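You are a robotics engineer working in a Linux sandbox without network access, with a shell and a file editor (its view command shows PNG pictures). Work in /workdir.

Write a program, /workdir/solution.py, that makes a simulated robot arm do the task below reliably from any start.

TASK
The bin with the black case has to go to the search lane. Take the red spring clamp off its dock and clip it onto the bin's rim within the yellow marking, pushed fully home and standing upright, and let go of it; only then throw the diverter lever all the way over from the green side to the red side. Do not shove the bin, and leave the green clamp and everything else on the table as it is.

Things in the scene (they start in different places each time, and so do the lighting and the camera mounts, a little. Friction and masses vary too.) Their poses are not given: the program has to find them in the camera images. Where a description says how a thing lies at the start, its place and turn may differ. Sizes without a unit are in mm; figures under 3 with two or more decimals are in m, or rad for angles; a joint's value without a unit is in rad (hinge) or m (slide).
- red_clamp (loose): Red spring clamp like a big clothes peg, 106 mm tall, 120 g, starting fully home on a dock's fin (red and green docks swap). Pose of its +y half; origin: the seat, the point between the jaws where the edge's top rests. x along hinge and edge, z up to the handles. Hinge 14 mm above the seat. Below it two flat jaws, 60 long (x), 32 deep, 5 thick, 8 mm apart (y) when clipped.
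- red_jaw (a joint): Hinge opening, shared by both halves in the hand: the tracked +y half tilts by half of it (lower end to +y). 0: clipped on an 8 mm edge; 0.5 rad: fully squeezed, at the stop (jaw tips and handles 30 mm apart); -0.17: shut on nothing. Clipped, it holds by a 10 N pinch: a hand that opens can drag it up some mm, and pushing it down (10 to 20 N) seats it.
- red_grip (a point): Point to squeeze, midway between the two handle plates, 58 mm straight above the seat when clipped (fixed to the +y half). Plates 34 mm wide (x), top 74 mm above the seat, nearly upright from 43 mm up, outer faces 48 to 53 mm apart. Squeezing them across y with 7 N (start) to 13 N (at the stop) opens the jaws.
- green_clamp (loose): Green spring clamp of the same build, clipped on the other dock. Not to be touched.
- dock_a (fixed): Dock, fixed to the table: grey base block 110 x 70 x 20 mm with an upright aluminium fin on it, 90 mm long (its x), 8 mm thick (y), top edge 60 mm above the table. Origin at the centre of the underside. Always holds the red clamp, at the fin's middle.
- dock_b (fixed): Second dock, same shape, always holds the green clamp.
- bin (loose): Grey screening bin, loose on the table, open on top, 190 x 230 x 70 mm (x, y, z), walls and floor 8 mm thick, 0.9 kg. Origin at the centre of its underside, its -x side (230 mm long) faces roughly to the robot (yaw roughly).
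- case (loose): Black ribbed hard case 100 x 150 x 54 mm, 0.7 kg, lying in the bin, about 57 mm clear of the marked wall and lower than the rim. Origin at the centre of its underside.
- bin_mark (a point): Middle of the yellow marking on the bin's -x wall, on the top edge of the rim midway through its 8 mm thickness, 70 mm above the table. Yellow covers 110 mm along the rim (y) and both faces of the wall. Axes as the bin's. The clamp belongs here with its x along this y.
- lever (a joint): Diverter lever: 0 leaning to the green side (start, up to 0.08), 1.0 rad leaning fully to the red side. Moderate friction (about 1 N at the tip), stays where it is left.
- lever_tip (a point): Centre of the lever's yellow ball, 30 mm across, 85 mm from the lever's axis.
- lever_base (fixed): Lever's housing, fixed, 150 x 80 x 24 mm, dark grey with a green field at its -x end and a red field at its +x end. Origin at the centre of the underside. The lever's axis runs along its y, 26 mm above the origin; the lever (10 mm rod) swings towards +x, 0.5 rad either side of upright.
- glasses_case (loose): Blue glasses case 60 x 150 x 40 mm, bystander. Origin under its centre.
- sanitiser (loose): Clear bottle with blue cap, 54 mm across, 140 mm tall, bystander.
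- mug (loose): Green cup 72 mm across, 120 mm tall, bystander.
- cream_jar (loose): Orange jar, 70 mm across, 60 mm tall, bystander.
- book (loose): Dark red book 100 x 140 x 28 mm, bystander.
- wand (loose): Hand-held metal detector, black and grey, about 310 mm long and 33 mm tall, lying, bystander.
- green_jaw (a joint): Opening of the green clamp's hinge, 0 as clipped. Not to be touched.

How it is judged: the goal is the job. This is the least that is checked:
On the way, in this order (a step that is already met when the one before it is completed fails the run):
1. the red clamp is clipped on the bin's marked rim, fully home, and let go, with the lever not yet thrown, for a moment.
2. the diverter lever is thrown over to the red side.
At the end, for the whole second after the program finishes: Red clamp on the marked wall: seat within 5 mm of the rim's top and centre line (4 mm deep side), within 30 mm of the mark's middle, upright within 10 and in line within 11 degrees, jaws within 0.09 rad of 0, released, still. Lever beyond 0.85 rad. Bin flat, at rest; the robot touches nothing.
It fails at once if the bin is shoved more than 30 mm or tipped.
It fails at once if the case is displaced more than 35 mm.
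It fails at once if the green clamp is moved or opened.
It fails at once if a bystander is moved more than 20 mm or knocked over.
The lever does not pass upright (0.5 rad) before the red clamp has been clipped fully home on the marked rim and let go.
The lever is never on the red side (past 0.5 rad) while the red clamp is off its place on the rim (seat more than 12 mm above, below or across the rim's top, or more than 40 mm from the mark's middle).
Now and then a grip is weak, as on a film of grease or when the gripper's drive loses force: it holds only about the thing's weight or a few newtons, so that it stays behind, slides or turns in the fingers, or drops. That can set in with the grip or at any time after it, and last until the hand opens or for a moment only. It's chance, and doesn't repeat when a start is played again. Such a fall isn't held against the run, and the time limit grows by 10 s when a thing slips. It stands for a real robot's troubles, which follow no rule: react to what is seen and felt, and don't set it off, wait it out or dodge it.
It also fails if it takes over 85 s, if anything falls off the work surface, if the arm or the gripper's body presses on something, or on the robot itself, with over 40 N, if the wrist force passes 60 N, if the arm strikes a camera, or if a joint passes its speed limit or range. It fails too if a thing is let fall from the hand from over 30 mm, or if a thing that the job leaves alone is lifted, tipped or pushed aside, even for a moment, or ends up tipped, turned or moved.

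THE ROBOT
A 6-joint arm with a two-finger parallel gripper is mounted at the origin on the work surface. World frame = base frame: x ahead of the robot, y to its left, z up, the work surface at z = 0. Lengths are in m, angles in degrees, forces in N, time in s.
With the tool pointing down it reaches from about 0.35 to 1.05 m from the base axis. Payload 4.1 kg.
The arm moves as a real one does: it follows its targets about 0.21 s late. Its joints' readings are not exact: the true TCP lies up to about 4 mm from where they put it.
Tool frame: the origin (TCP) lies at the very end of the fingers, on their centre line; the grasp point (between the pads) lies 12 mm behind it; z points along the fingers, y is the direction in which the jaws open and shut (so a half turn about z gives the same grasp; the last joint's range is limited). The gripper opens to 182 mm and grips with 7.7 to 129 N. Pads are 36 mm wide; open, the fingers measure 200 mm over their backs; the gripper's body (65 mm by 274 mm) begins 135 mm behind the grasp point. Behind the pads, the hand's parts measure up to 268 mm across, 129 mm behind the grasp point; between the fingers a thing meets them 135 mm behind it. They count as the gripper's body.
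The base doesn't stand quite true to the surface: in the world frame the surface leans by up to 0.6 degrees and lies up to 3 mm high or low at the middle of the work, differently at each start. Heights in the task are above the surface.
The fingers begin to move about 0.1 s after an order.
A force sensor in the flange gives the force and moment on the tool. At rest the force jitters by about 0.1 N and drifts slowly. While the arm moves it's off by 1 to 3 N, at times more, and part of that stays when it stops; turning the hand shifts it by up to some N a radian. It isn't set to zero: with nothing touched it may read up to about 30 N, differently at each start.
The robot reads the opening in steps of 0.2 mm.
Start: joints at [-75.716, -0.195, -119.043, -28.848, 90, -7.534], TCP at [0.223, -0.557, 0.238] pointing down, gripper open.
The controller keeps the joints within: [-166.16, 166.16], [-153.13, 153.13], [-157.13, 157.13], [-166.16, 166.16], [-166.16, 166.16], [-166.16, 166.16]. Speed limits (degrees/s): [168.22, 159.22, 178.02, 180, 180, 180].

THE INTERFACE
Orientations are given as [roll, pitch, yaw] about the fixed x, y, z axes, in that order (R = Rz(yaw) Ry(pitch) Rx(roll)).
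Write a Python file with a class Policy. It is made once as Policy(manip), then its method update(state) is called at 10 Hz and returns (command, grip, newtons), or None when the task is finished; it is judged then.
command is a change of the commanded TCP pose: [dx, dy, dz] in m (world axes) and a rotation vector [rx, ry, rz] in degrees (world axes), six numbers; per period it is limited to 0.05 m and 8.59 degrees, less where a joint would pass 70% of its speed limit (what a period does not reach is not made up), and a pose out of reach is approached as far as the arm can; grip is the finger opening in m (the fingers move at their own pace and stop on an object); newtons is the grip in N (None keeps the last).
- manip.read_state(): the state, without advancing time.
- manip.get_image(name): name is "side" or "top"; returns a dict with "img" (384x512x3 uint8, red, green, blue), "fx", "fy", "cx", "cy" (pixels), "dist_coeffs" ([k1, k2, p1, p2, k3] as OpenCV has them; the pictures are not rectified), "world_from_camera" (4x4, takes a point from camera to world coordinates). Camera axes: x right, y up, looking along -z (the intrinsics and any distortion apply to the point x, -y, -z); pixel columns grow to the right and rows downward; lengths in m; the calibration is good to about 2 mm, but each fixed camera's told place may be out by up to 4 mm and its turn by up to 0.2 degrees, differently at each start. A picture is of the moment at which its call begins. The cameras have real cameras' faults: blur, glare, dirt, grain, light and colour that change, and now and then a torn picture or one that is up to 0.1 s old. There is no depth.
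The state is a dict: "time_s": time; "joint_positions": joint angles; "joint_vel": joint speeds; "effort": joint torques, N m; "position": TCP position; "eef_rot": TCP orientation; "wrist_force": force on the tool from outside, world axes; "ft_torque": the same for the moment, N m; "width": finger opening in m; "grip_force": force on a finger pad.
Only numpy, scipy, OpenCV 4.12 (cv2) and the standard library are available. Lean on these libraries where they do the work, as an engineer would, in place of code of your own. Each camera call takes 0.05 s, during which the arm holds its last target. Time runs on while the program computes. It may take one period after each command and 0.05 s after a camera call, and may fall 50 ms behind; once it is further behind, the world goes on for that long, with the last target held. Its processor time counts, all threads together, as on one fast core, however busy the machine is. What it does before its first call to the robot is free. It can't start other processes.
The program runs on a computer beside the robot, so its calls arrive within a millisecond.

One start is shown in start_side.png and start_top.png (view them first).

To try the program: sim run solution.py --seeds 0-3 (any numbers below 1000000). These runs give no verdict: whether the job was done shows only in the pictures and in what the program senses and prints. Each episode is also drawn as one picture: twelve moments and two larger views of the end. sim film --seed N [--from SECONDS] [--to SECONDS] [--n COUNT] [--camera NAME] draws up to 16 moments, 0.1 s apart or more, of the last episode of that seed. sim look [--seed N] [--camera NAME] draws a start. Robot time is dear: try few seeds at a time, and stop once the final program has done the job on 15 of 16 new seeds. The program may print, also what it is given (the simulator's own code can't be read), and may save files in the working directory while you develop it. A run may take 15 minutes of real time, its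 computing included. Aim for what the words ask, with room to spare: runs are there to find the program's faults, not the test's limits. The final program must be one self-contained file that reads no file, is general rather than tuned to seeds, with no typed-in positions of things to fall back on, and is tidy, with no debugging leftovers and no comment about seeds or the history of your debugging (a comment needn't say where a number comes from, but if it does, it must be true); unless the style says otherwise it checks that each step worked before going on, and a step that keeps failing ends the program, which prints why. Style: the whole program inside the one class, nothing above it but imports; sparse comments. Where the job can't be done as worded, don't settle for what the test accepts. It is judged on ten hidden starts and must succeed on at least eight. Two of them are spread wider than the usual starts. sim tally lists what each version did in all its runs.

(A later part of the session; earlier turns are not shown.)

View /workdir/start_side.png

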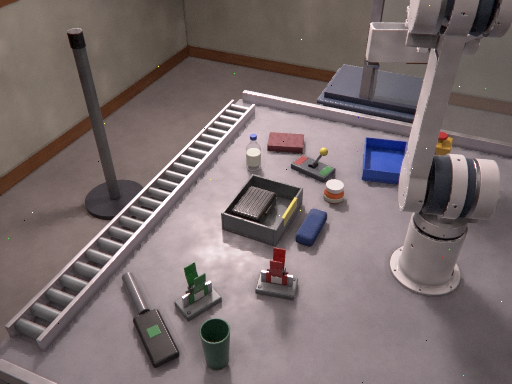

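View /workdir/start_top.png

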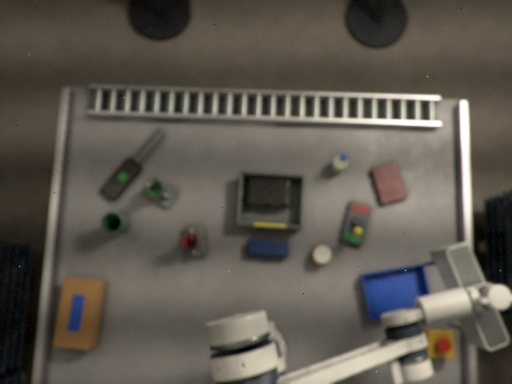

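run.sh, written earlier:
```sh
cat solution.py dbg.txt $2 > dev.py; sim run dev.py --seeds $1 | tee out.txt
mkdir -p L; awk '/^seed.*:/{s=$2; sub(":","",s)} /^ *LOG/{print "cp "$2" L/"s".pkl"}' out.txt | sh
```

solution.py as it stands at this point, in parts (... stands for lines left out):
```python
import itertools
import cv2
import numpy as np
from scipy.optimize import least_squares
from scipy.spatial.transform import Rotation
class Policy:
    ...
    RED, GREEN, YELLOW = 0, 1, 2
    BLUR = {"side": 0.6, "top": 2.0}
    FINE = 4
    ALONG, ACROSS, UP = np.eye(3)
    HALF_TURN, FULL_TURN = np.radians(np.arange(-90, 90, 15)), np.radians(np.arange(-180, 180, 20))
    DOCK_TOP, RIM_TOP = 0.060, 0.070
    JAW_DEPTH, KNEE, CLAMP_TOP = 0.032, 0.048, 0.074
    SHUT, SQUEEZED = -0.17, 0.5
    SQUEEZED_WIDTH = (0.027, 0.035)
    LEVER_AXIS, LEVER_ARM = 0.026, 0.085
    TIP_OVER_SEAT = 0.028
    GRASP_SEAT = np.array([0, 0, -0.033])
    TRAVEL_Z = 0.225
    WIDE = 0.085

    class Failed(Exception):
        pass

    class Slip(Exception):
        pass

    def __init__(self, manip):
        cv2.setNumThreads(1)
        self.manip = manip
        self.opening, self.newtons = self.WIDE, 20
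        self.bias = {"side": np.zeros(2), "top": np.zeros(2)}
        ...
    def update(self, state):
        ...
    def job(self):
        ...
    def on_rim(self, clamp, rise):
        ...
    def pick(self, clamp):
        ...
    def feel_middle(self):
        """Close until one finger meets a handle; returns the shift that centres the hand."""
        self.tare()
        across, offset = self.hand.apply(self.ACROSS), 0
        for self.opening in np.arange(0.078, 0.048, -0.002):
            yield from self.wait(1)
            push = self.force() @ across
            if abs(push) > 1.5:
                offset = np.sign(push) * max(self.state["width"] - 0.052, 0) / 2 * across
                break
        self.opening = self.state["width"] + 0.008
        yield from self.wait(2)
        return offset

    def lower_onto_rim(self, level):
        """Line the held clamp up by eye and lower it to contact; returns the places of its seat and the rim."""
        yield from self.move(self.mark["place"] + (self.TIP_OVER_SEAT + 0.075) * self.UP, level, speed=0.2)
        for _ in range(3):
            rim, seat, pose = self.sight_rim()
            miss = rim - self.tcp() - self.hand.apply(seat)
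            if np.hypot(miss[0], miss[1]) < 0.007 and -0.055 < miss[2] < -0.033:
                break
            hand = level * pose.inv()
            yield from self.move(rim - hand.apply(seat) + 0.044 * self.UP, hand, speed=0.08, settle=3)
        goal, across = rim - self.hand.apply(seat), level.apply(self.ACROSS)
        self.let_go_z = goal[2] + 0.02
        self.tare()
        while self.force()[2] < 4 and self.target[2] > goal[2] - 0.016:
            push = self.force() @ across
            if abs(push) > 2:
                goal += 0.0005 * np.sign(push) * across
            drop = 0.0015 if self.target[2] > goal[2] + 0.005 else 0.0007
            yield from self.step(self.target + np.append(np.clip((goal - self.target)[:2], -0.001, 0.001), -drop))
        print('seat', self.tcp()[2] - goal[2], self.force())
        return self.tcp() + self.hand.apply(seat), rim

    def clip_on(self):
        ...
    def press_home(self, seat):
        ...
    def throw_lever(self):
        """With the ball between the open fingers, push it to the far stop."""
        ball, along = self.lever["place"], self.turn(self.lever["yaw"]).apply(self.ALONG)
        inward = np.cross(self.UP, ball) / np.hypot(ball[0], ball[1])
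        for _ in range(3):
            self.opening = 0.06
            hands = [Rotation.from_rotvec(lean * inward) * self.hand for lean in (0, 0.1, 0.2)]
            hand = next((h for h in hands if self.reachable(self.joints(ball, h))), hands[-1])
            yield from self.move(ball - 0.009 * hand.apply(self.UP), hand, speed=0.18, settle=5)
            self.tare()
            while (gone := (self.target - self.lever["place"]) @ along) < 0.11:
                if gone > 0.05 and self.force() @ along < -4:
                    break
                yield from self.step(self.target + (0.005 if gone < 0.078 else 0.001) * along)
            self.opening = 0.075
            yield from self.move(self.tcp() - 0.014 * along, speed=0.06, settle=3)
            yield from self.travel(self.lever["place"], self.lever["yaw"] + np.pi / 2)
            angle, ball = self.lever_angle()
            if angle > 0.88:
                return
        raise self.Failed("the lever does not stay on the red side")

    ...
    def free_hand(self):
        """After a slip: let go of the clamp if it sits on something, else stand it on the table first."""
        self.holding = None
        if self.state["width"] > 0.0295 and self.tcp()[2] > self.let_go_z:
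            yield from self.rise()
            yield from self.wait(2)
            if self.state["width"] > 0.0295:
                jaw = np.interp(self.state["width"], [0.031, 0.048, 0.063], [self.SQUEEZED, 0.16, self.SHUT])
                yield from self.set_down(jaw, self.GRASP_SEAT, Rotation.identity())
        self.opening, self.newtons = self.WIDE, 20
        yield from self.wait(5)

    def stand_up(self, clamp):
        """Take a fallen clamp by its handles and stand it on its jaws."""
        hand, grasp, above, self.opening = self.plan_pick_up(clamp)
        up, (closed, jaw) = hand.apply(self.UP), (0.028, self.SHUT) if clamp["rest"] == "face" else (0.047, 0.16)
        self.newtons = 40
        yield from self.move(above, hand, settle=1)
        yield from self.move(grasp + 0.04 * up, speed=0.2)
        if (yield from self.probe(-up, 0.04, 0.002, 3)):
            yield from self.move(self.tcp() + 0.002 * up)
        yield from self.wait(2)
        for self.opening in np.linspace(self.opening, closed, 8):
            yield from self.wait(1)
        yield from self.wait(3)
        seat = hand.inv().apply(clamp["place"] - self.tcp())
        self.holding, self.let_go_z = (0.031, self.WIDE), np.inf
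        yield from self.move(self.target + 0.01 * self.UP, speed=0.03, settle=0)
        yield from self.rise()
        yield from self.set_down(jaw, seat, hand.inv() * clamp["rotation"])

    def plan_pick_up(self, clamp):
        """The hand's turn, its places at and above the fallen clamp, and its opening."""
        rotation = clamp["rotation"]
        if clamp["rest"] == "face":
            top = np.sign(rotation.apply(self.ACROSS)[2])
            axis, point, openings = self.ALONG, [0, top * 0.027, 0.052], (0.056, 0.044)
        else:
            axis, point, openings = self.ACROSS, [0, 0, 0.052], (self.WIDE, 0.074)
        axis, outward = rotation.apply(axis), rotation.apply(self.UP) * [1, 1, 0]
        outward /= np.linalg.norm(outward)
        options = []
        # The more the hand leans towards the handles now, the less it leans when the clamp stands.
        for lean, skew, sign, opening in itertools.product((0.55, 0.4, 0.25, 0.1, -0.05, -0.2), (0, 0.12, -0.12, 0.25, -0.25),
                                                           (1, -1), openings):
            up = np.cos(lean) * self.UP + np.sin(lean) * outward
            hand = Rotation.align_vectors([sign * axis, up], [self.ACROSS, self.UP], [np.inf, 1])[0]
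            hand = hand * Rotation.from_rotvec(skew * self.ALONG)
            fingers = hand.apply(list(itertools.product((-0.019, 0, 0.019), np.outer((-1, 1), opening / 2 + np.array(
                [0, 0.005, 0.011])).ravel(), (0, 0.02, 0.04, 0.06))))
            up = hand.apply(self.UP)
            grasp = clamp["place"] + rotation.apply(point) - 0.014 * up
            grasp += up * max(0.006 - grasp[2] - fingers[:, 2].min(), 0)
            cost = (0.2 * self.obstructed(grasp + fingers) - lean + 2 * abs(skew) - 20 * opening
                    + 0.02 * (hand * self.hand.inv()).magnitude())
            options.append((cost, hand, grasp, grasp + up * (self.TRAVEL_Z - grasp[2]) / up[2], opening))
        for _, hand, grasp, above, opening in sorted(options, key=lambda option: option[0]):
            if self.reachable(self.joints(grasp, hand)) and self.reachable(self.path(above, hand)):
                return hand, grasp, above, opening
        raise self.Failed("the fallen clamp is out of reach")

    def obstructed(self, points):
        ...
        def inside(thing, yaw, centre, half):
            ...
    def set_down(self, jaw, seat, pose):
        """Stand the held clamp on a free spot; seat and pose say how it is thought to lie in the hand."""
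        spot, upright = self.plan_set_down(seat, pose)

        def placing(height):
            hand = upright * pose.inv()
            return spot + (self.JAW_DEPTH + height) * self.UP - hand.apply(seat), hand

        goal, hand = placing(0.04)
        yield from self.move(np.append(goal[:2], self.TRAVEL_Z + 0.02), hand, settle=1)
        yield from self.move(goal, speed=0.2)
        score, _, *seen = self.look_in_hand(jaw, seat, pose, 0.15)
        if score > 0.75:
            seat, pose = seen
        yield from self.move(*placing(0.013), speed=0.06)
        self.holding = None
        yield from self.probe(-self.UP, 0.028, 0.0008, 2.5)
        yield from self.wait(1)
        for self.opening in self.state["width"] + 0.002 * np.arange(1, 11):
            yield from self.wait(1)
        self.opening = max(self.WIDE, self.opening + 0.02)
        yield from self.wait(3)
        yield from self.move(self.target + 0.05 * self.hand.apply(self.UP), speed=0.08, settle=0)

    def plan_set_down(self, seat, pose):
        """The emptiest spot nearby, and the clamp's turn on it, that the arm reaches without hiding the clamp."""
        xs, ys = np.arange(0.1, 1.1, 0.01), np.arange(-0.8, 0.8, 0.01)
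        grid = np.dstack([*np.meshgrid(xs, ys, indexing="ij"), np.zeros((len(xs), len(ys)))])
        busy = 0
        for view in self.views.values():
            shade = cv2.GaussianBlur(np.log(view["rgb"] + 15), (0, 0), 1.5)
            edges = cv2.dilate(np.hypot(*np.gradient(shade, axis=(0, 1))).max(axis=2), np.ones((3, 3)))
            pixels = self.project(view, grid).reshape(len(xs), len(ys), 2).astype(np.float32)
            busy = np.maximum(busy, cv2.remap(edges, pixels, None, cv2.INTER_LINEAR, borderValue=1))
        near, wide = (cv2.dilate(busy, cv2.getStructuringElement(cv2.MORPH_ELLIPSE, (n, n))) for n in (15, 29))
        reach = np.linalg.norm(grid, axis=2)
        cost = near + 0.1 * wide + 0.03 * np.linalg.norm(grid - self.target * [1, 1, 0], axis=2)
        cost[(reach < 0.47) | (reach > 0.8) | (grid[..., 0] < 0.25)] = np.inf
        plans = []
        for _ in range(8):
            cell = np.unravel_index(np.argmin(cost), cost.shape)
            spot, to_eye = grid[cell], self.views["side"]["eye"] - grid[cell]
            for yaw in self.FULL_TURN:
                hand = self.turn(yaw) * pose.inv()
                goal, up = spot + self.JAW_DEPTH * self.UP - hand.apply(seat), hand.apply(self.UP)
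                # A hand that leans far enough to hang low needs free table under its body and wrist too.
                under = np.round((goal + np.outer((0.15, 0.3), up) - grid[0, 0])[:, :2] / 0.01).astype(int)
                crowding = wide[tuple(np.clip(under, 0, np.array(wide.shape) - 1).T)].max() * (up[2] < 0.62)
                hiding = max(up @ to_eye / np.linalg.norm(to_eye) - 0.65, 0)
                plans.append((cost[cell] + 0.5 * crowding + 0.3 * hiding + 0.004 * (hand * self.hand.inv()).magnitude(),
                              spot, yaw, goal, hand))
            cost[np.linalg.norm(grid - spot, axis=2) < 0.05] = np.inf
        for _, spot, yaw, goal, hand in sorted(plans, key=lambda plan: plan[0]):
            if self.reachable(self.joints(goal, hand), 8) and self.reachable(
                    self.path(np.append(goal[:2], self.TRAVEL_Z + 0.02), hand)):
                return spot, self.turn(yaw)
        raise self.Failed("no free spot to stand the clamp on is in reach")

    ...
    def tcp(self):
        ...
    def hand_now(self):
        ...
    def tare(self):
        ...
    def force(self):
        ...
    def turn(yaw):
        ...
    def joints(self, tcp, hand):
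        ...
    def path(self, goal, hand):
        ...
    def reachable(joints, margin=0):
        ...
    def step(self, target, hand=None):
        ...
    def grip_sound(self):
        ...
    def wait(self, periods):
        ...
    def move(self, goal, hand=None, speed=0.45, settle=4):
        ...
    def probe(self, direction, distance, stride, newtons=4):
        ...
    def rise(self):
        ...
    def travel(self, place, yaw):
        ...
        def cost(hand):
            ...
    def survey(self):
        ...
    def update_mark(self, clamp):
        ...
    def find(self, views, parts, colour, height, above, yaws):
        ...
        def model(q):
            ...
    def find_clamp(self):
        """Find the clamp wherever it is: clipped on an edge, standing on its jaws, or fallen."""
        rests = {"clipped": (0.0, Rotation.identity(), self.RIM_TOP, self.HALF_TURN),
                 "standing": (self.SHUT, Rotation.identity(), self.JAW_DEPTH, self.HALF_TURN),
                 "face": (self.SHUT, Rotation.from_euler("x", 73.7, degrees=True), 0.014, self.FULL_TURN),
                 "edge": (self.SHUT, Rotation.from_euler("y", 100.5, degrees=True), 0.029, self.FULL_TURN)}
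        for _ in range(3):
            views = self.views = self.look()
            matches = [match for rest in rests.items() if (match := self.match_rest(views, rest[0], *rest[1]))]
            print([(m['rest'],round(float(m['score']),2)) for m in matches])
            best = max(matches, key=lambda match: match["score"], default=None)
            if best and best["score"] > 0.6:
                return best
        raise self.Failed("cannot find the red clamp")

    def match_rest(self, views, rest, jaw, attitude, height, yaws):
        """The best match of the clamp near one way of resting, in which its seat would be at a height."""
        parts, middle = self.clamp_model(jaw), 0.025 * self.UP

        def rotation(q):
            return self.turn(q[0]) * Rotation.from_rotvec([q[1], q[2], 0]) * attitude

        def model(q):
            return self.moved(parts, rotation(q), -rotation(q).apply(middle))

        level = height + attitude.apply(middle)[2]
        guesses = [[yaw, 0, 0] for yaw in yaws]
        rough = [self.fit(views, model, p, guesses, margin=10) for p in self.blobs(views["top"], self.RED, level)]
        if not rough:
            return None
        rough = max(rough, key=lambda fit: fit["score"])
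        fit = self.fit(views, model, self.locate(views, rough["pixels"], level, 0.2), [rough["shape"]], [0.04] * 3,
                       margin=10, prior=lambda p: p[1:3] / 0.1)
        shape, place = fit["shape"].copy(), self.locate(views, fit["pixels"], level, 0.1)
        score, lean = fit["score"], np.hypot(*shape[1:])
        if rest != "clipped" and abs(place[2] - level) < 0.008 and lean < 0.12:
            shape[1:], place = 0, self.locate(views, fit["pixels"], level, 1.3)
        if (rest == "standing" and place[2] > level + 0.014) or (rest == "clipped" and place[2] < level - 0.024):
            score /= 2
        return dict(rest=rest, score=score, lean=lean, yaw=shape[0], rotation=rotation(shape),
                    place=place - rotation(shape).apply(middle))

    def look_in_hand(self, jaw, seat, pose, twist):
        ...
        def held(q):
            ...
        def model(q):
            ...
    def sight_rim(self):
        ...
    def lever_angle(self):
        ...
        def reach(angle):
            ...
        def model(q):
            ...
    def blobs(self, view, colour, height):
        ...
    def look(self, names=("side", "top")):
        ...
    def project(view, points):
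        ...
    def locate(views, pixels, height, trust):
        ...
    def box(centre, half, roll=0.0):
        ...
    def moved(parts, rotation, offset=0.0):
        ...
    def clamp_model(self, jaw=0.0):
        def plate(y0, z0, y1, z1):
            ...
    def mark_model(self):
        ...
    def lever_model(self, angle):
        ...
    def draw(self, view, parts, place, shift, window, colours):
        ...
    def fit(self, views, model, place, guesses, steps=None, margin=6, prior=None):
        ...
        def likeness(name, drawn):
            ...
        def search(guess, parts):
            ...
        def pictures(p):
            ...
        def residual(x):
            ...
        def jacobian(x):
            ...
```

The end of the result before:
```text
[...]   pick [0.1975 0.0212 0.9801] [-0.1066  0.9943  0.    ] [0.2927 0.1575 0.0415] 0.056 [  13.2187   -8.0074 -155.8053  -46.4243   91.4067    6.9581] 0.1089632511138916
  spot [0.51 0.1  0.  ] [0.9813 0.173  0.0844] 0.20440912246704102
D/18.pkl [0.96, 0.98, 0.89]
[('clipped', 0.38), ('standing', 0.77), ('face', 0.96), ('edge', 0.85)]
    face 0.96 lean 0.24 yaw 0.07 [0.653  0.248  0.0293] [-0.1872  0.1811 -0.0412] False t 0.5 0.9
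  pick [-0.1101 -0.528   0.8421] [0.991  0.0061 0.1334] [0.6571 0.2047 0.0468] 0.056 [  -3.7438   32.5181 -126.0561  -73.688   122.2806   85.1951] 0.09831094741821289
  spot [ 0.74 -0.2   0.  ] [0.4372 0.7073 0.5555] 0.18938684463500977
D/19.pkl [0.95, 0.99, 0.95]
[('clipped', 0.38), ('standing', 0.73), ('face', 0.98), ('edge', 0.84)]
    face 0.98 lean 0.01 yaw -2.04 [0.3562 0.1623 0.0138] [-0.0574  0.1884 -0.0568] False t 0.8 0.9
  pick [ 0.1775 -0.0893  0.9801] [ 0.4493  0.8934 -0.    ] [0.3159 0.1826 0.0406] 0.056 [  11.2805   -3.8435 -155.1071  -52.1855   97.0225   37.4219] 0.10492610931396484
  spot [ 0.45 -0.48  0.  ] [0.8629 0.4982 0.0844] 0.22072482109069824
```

```bash
cd /workdir; python3 - <<'E'
s=open('solution.py').read()
def R(a,b):
    global s
    assert s.count(a)==1,a
    s=s.replace(a,b)
def B(a,b,new):
    global s
    i=s.index(a);j=s.index(b,i);s=s[:i]+new+s[j:]
B('        rests = {','        for _ in range(3):\n            views = self.views','')
R("    WIDE = 0.085\n",'''    WIDE = 0.085
    # The ways the clamp can rest: its jaw angle, its attitude and the height of its seat.
    RESTS = {"clipped": (0.0, Rotation.identity(), RIM_TOP),
             "standing": (SHUT, Rotation.identity(), JAW_DEPTH),
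             "face": (SHUT, Rotation.from_euler("x", 73.7, degrees=True), 0.014),
             "edge": (SHUT, Rotation.from_euler("y", 100.5, degrees=True), 0.029)}
''')
R("[match for rest in rests.items() if (match := self.match_rest(views, rest[0], *rest[1]))]","[match for rest in self.RESTS if (match := self.match_rest(views, rest))]")
R('''rest, jaw, attitude, height, yaws):
        """The best match of the clamp near one way of resting, in which its seat would be at a height."""
''','''rest):
        """The best match of the clamp near one way of resting."""
        jaw, attitude, height = self.RESTS[rest]
''')
R("for yaw in yaws]",'for yaw in (self.FULL_TURN if rest in ("face", "edge") else self.HALF_TURN)]')
R('''        yield from self.set_down(jaw, seat, hand.inv() * clamp["rotation"])
''','''        pose = hand.inv() * clamp["rotation"]
        # If standing it would lay the hand almost flat, it is first moved to where a better grip is in reach.
        yield from self.set_down(jaw, seat, pose, "standing" if pose.apply(self.UP)[2] > 0.33 else clamp["rest"])
''')
R("self.GRASP_SEAT, Rotation.identity())\n        self.opening","self.GRASP_SEAT, Rotation.identity(), \"standing\")\n        self.opening")
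R('''pose):
        """Stand the held clamp on a free spot; seat and pose say how it is thought to lie in the hand."""
        spot, upright = self.plan_set_down(seat, pose)
''','''pose, rest):
        """Put the held clamp on a free spot; seat and pose say how it is thought to lie in the hand."""
        spot, rotation = self.plan_set_down(seat, pose, rest)
''')
R("hand = upright * pose.inv()","hand = rotation * pose.inv()")
R("spot + (self.JAW_DEPTH + height) * self.UP","spot + height * self.UP")
R('''plan_set_down(self, seat, pose):
        """The emptiest spot nearby, and the clamp's turn on it, that the arm reaches without hiding the clamp."""
''','''plan_set_down(self, seat, pose, rest):
        """The seat's place and the clamp's turn at the emptiest spot nearby that the arm reaches in full view."""
        _, attitude, height = self.RESTS[rest]
''')
R('''            spot, to_eye = grid[cell], self.views["side"]["eye"] - grid[cell]
''','''            to_eye = self.views["side"]["eye"] - grid[cell]
''')
R('''                hand = self.turn(yaw) * pose.inv()
                goal, up = spot + self.JAW_DEPTH * self.UP - hand.apply(seat), hand.apply(self.UP)
''','''                rotation = self.turn(yaw) * attitude
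                hand, handles = rotation * pose.inv(), rotation.apply(self.UP) * [1, 1, 0]
                spot = grid[cell] + height * self.UP - 0.02 * handles
                goal, up = spot - hand.apply(seat), hand.apply(self.UP)
''')
R('''                plans.append((cost[cell] + 0.5 * crowding + 0.3 * hiding + 0.004 * (hand * self.hand.inv()).magnitude(),
                              spot, yaw, goal, hand))
            cost[np.linalg.norm(grid - spot, axis=2) < 0.05] = np.inf
        for _, spot, yaw, goal, hand''','''                inward = max(0.3 * np.linalg.norm(handles) - handles @ grid[cell] / reach[cell], 0)
                plans.append((cost[cell] + 0.5 * crowding + 0.3 * hiding + 0.2 * inward
                              + 0.004 * (hand * self.hand.inv()).magnitude(), spot, rotation, goal, hand))
            cost[np.linalg.norm(grid - grid[cell], axis=2) < 0.05] = np.inf
        for _, spot, rotation, goal, hand''')
R("return spot, self.turn(yaw)","return spot, rotation")
R("no free spot to stand the clamp on is","no free spot for the clamp is")
R('''            hand = hand * Rotation.from_rotvec(skew''','''            hand = hand * Rotation.from_rotvec(skew''')
R("np.arange(0.078, 0.048, -0.002)","np.arange(0.076, 0.048, -0.002)")
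R("(0.005 if gone < 0.078 else 0.001)","(0.005 if gone < 0.078 else 0.0012)")
open('solution.py','w').write(s)
E
sed -i "s/'pickup',/'pickup %.1f'%s.state['time_s'],/" dbg.txt; sh run.sh 16-19 i.txt | grep -v WEAK
```

```text
seed 16: ran (72.5 s, 1.4 s of it while the program computed)
  peaks (forces smoothed over 0.04 s; joint_speed as a share of its limit): {'wrist_N': 17.14, 'joint_speed': 0.46}
  printed:
    12.1 s: the grip failed, with the fingers 0 mm apart
    [('clipped', 0.41), ('standing', 0.83), ('face', 0.96), ('edge', 0.82)]
    clamp 14.2 face 0.96 lean 0.01 yaw 1.10 [0.5947 0.1228 0.0141] rel [-0.237   0.0349 -0.0569] 0.36
    pickup 14.2 [ 0.4657 -0.2374  0.8525] [ 0.4542  0.8909 -0.    ] [0.6259 0.1069 0.0427] 0.056
    spot [0.29  0.37  0.032] [ 0.4317 -0.5144  0.741 ]
    inhand 0.9710428 [-0.0035 -0.0024  0.0014  0.0207 -0.0432] [-0.2016 -0.6469]
    [('clipped', 0.48), ('standing', 0.98), ('face', 0.84), ('edge', 0.73)]
    clamp 37.5 standing 0.98 lean 0.03 yaw 0.67 [0.2901 0.3718 0.0318] rel [-0.4515 -0.2945 -0.0391] 0.71
    inhand 0.96234494 [ 0.0004 -0.0015  0.0296  0.0065  0.0006] [ 0.0639 -0.1986]
    inhand 0.9641292 [ 0.0004 -0.0019  0.0452  0.0035  0.    ] [-0.0242 -0.4689]
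    seat 0.0016973607655696166 [-1.8972  1.27    8.9638]
    [('clipped', 0.93), ('standing', 0.45), ('face', 0.73), ('edge', 0.7)]
    clamp 63.9 clipped 0.93 lean 0.03 yaw -1.67 [ 0.5378 -0.1127  0.0717] rel [0.0045 0.0019 0.0008] -0.00
    lever 1.004199791508383
    done: the clamp is on the marked rim and the lever is thrown
    LOG logs/22_14752.pkl
seed 17: ran (15.92 s, 0.62 s of it while the program computed)
  peaks (forces smoothed over 0.04 s; joint_speed as a share of its limit): {'wrist_N': 8.06, 'joint_speed': 0.44}
  printed:
    11.8 s: the grip failed, with the fingers 0 mm apart
    [('clipped', 0.32), ('standing', 0.66), ('face', 0.83), ('edge', 0.97)]
    clamp 13.9 edge 0.97 lean 0.04 yaw -2.88 [0.2741 0.1434 0.0296] rel [ 0.0398  0.3429 -0.0424] 0.68
    giving up: the fallen clamp is out of reach
    LOG logs/20_14753.pkl
seed 18: ran (71.75 s, 0.95 s of it while the program computed)
  peaks (forces smoothed over 0.04 s; joint_speed as a share of its limit): {'wrist_N': 21.16, 'joint_speed': 0.42}
  printed:
    11.9 s: the grip failed, with the fingers 0 mm apart
    [('clipped', 0.38), ('standing', 0.77), ('face', 0.96), ('edge', 0.86)]
    clamp 14.4 face 0.96 lean 0.22 yaw -0.04 [0.6067 0.2484 0.0297] rel [-0.1869  0.1347 -0.0408] 1.00
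    pickup 14.4 [-0.0447 -0.3881  0.9205] [ 0.9987 -0.0388  0.0322] [0.6044 0.2037 0.0471] 0.056
    spot [ 0.74  -0.21   0.032] [0.5746 0.6848 0.4482]
    inhand 0.9687802 [ 0.0027  0.0009 -0.0601  0.0022 -0.0026] [-0.6458  0.5924]
    [('clipped', 0.48), ('standing', 0.98), ('face', 0.69), ('edge', 0.72)]
    clamp 38.7 standing 0.98 lean 0.02 yaw -0.66 [ 0.7416 -0.2076  0.0321] rel [ 0.2662  0.2759 -0.0384] 0.80
    inhand 0.92354786 [-0.0014 -0.0032 -0.0971 -0.0485  0.0015] [-0.9434  0.7714]
    inhand 0.924274 [-0.0012 -0.0051 -0.1089 -0.0392  0.0011] [-0.9772  0.0845]
    seat -0.003885119550123259 [-1.8629  2.2061  8.387 ]
    [('clipped', 0.93), ('standing', 0.45), ('face', 0.69), ('edge', 0.67)]
    clamp 63.2 clipped 0.93 lean 0.01 yaw -1.58 [0.4696 0.0659 0.069 ] rel [-0.0035  0.0001 -0.0014] 0.00
    lever 0.9851128622724205
    done: the clamp is on the marked rim and the lever is thrown
    LOG logs/21_14754.pkl
seed 19: ran (86.63 s, 1.18 s of it while the program computed)
  peaks (forces smoothed over 0.04 s; joint_speed as a share of its limit): {'wrist_N': 16.64, 'joint_speed': 0.47}
  printed:
    11.5 s: the grip failed, with the fingers 0 mm apart
    [('clipped', 0.36), ('standing', 0.72), ('face', 0.97), ('edge', 0.85)]
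    clamp 13.5 face 0.97 lean 0.25 yaw -0.77 [0.455  0.1805 0.0258] rel [-0.0016  0.1049 -0.0449] -0.94
    pickup 13.5 [-0.0481 -0.0922  0.9946] [ 0.7228 -0.6905 -0.0291] [0.421  0.1443 0.0406] 0.056
    spot [ 0.4566 -0.462   0.014 ] [0.0509 0.1397 0.9889]
    inhand 0.93823916 [-0.0024  0.0014  0.007  -0.1266  0.036 ] [-1.4733 -0.6327]
    [('clipped', 0.44), ('standing', 0.8), ('face', 0.97), ('edge', 0.86)]
    clamp 34.2 face 0.97 lean 0.04 yaw -0.36 [ 0.4639 -0.4652  0.0132] rel [-0.5909 -0.1577 -0.0569] -1.00
    pickup 34.2 [-0.1865 -0.4883  0.8525] [ 0.9342 -0.3568  0.    ] [ 0.4514 -0.4979  0.0418] 0.056
    spot [ 0.49  -0.1    0.032] [0.5816 0.3358 0.741 ]
    inhand 0.9658196 [-0.0002  0.0016 -0.0165 -0.0238 -0.062 ] [-0.2865 -0.55  ]
    [('clipped', 0.45), ('standing', 0.96), ('face', 0.66), ('edge', 0.65)]
    clamp 55.5 standing 0.96 lean 0.02 yaw -1.11 [ 0.4916 -0.0994  0.0319] rel [-0.2437 -0.039  -0.038 ] -0.76
    inhand 0.9842621 [-0.0001 -0.0049 -0.1527 -0.0013 -0.    ] [-1.97    0.4062]
    inhand 0.9728733 [-0.0001 -0.0057 -0.113  -0.0187  0.0004] [-2.1325  0.2598]
    seat -0.0013512333173148344 [-5.1971 -0.9216 12.7185]
    [('clipped', 0.95), ('standing', 0.48), ('face', 0.8), ('edge', 0.71)]
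    clamp 78.5 clipped 0.95 lean 0.00 yaw 1.15 [0.5561 0.1455 0.0699] rel [ 0.0067 -0.001  -0.0002] -0.01
    lever 0.9928060392453283
    done: the clamp is on the marked rim and the lever is thrown
    LOG logs/23_14755.pkl
seed 16 drawn, picture: /workdir/pics/film_46_16.png
seed 17 drawn, picture: /workdir/pics/film_46_17.png
seed 18 drawn, picture: /workdir/pics/film_46_18.png
seed 19 drawn, picture: /workdir/pics/film_46_19.png
4 run
```

View /workdir/pics/film_46_19.png

```bash
cd /workdir; (echo "MODE='weak';DELAY=1.8"; cat inj.txt) > i.txt; sh run.sh 20-21 i.txt | grep -v "\[('"; (echo "MODE='grip';DELAY=0"; cat inj.txt) > i.txt; sh run.sh 22 i.txt | grep -v "\[('";  (echo "MODE='weak';DELAY=7.2"; cat inj.txt) > i.txt; sh run.sh 23 i.txt | grep -v "\[('"
```

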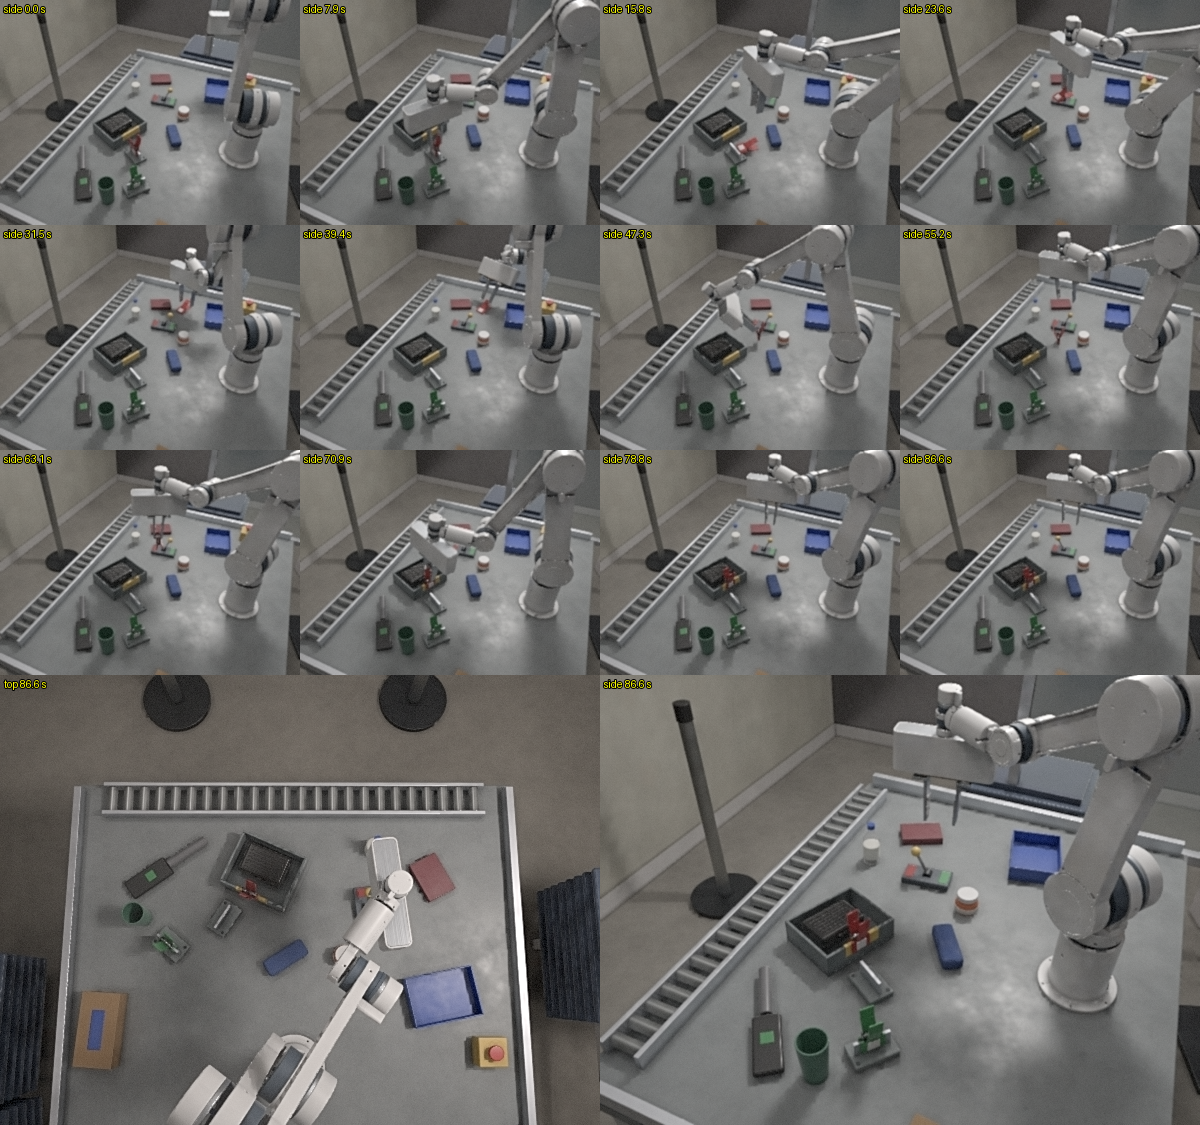

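```text
seed 20: ran (60.68 s, 0.78 s of it while the program computed)
  peaks (forces smoothed over 0.04 s; joint_speed as a share of its limit): {'wrist_N': 17.22, 'joint_speed': 0.43}
  printed:
    WEAK 11.7 w43.6 g9.0 clip_on/travel/move
    WEAK 11.8 w44.0 g7.7 clip_on/travel/move
    WEAK 11.9 w44.0 g7.7 clip_on/travel/move
    12.0 s: the grip failed, with the fingers 44 mm apart
    spot [ 0.5   -0.62   0.032] [0. 0. 1.]
    inhand 0.9812029 [-0.0027 -0.0004 -0.0755 -0.0155  0.0138] [-1.3263 -0.9849]
    clamp 24.7 standing 0.97 lean 0.06 yaw 0.06 [ 0.5073 -0.6235  0.0324] rel [ 0.7092 -0.0366 -0.0388] 1.00
    inhand 0.93106586 [-0.0065 -0.0005  0.094   0.0216 -0.0001] [-0.8413 -1.081 ]
    inhand 0.95893586 [-0.0051 -0.0006  0.0995  0.0353  0.0001] [-0.8717 -1.2667]
    seat -0.00034016825513701054 [-1.3791  0.5124  5.1542]
    clamp 51.9 clipped 0.91 lean 0.03 yaw -1.52 [0.4665 0.0791 0.0687] rel [ 0.0062 -0.0008 -0.0015] -0.05
    lever 1.0051488878629378
    done: the clamp is on the marked rim and the lever is thrown
    LOG logs/25_22797.pkl
seed 21: ran (55.17 s, 0.77 s of it while the program computed)
  peaks (forces smoothed over 0.04 s; joint_speed as a share of its limit): {'wrist_N': 28.72, 'joint_speed': 0.48}
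  printed:
    WEAK 10.9 w44.0 g8.8 clip_on/travel/move
    WEAK 11.0 w44.3 g7.6 clip_on/travel/move
    WEAK 11.1 w44.3 g7.7 clip_on/travel/move
    11.2 s: the grip failed, with the fingers 44 mm apart
    spot [ 0.52  -0.15   0.032] [0. 0. 1.]
    inhand 0.9440262 [-0.0003 -0.0001 -0.091   0.0247  0.0381] [-0.7741  0.9872]
    clamp 22.3 standing 0.97 lean 0.03 yaw 0.64 [ 0.5186 -0.1402  0.0318] rel [-0.2561 -0.0835 -0.0392] -0.57
    inhand 0.9112007 [-0.0034 -0.001  -0.0361  0.0145  0.0005] [-0.92    1.1454]
    inhand 0.9115827 [-0.0015  0.0021 -0.0058  0.0118  0.0003] [-1.0605  0.8942]
    seat 0.0036519464667230245 [-0.2349 -0.5103  5.9886]
    clamp 46.3 clipped 0.93 lean 0.01 yaw 1.23 [0.523  0.1296 0.0704] rel [ 0.0008 -0.0014  0.    ] -0.02
    lever 1.0360678045720326
    done: the clamp is on the marked rim and the lever is thrown
    LOG logs/24_22798.pkl
seed 20 drawn, picture: /workdir/pics/film_48_20.png
seed 21 drawn, picture: /workdir/pics/film_48_21.png
2 run
seed 22: ran (50.52 s, 0.67 s of it while the program computed)
  peaks (forces smoothed over 0.04 s; joint_speed as a share of its limit): {'wrist_N': 19.92, 'joint_speed': 0.36}
  printed:
    WEAK 9.8 w45.9 g7.7 pick/move
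    WEAK 9.9 w46.2 g7.7 pick/move
    WEAK 10.0 w45.9 g7.7 pick/move
    10.2 s: the grip failed, with the fingers 46 mm apart
    clamp 14.3 clipped 0.95 lean 0.04 yaw 0.39 [0.5773 0.3429 0.067 ] rel [-0.403  -0.0156 -0.0032] 0.94
    inhand 0.9583747 [-0.0048 -0.0003  0.0261 -0.0369  0.    ] [-0.3591 -0.0266]
    inhand 0.9620452 [-0.0047 -0.0006  0.0294 -0.0413 -0.0004] [-0.4135 -0.1892]
    seat -0.0009680799783299138 [-4.0016  0.4032 10.7741]
    clamp 41.8 clipped 0.92 lean 0.03 yaw -1.53 [ 0.6129 -0.0635  0.0672] rel [ 0.0046  0.0026 -0.0032] -0.00
    lever 1.019801563364638
    done: the clamp is on the marked rim and the lever is thrown
    LOG logs/26_27559.pkl
seed 22 drawn, picture: /workdir/pics/film_49_22.png
1 run
seed 23: ran (43.06 s, 0.91 s of it while the program computed)
  peaks (forces smoothed over 0.04 s; joint_speed as a share of its limit): {'wrist_N': 22.72, 'joint_speed': 0.43}
  printed:
    inhand 0.947534 [-0.0013 -0.0006  0.0025 -0.0245  0.0007] [-0.6052  0.3259]
    inhand 0.9504851 [-0.0024 -0.0017  0.0202 -0.0494  0.0008] [-0.5578  0.0789]
    WEAK 16.9 w44.7 g5.9 clip_on/lower_onto_rim
    WEAK 16.9 w44.3 g7.7 clip_on/lower_onto_rim
    WEAK 17.1 w44.3 g7.7 clip_on/lower_onto_rim
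    17.1 s: the grip failed, with the fingers 44 mm apart
    clamp 20.1 clipped 0.95 lean 0.02 yaw 1.32 [0.4468 0.0891 0.0854] rel [-0.0001 -0.0026  0.0144] -0.01
    clamp 34.6 clipped 0.93 lean 0.01 yaw 1.34 [0.446  0.0888 0.0706] rel [-0.0006 -0.0018 -0.0004] 0.01
    lever 1.018415392697742
    done: the clamp is on the marked rim and the lever is thrown
    LOG logs/27_29760.pkl
seed 23 drawn, picture: /workdir/pics/film_50_23.png
1 run
```

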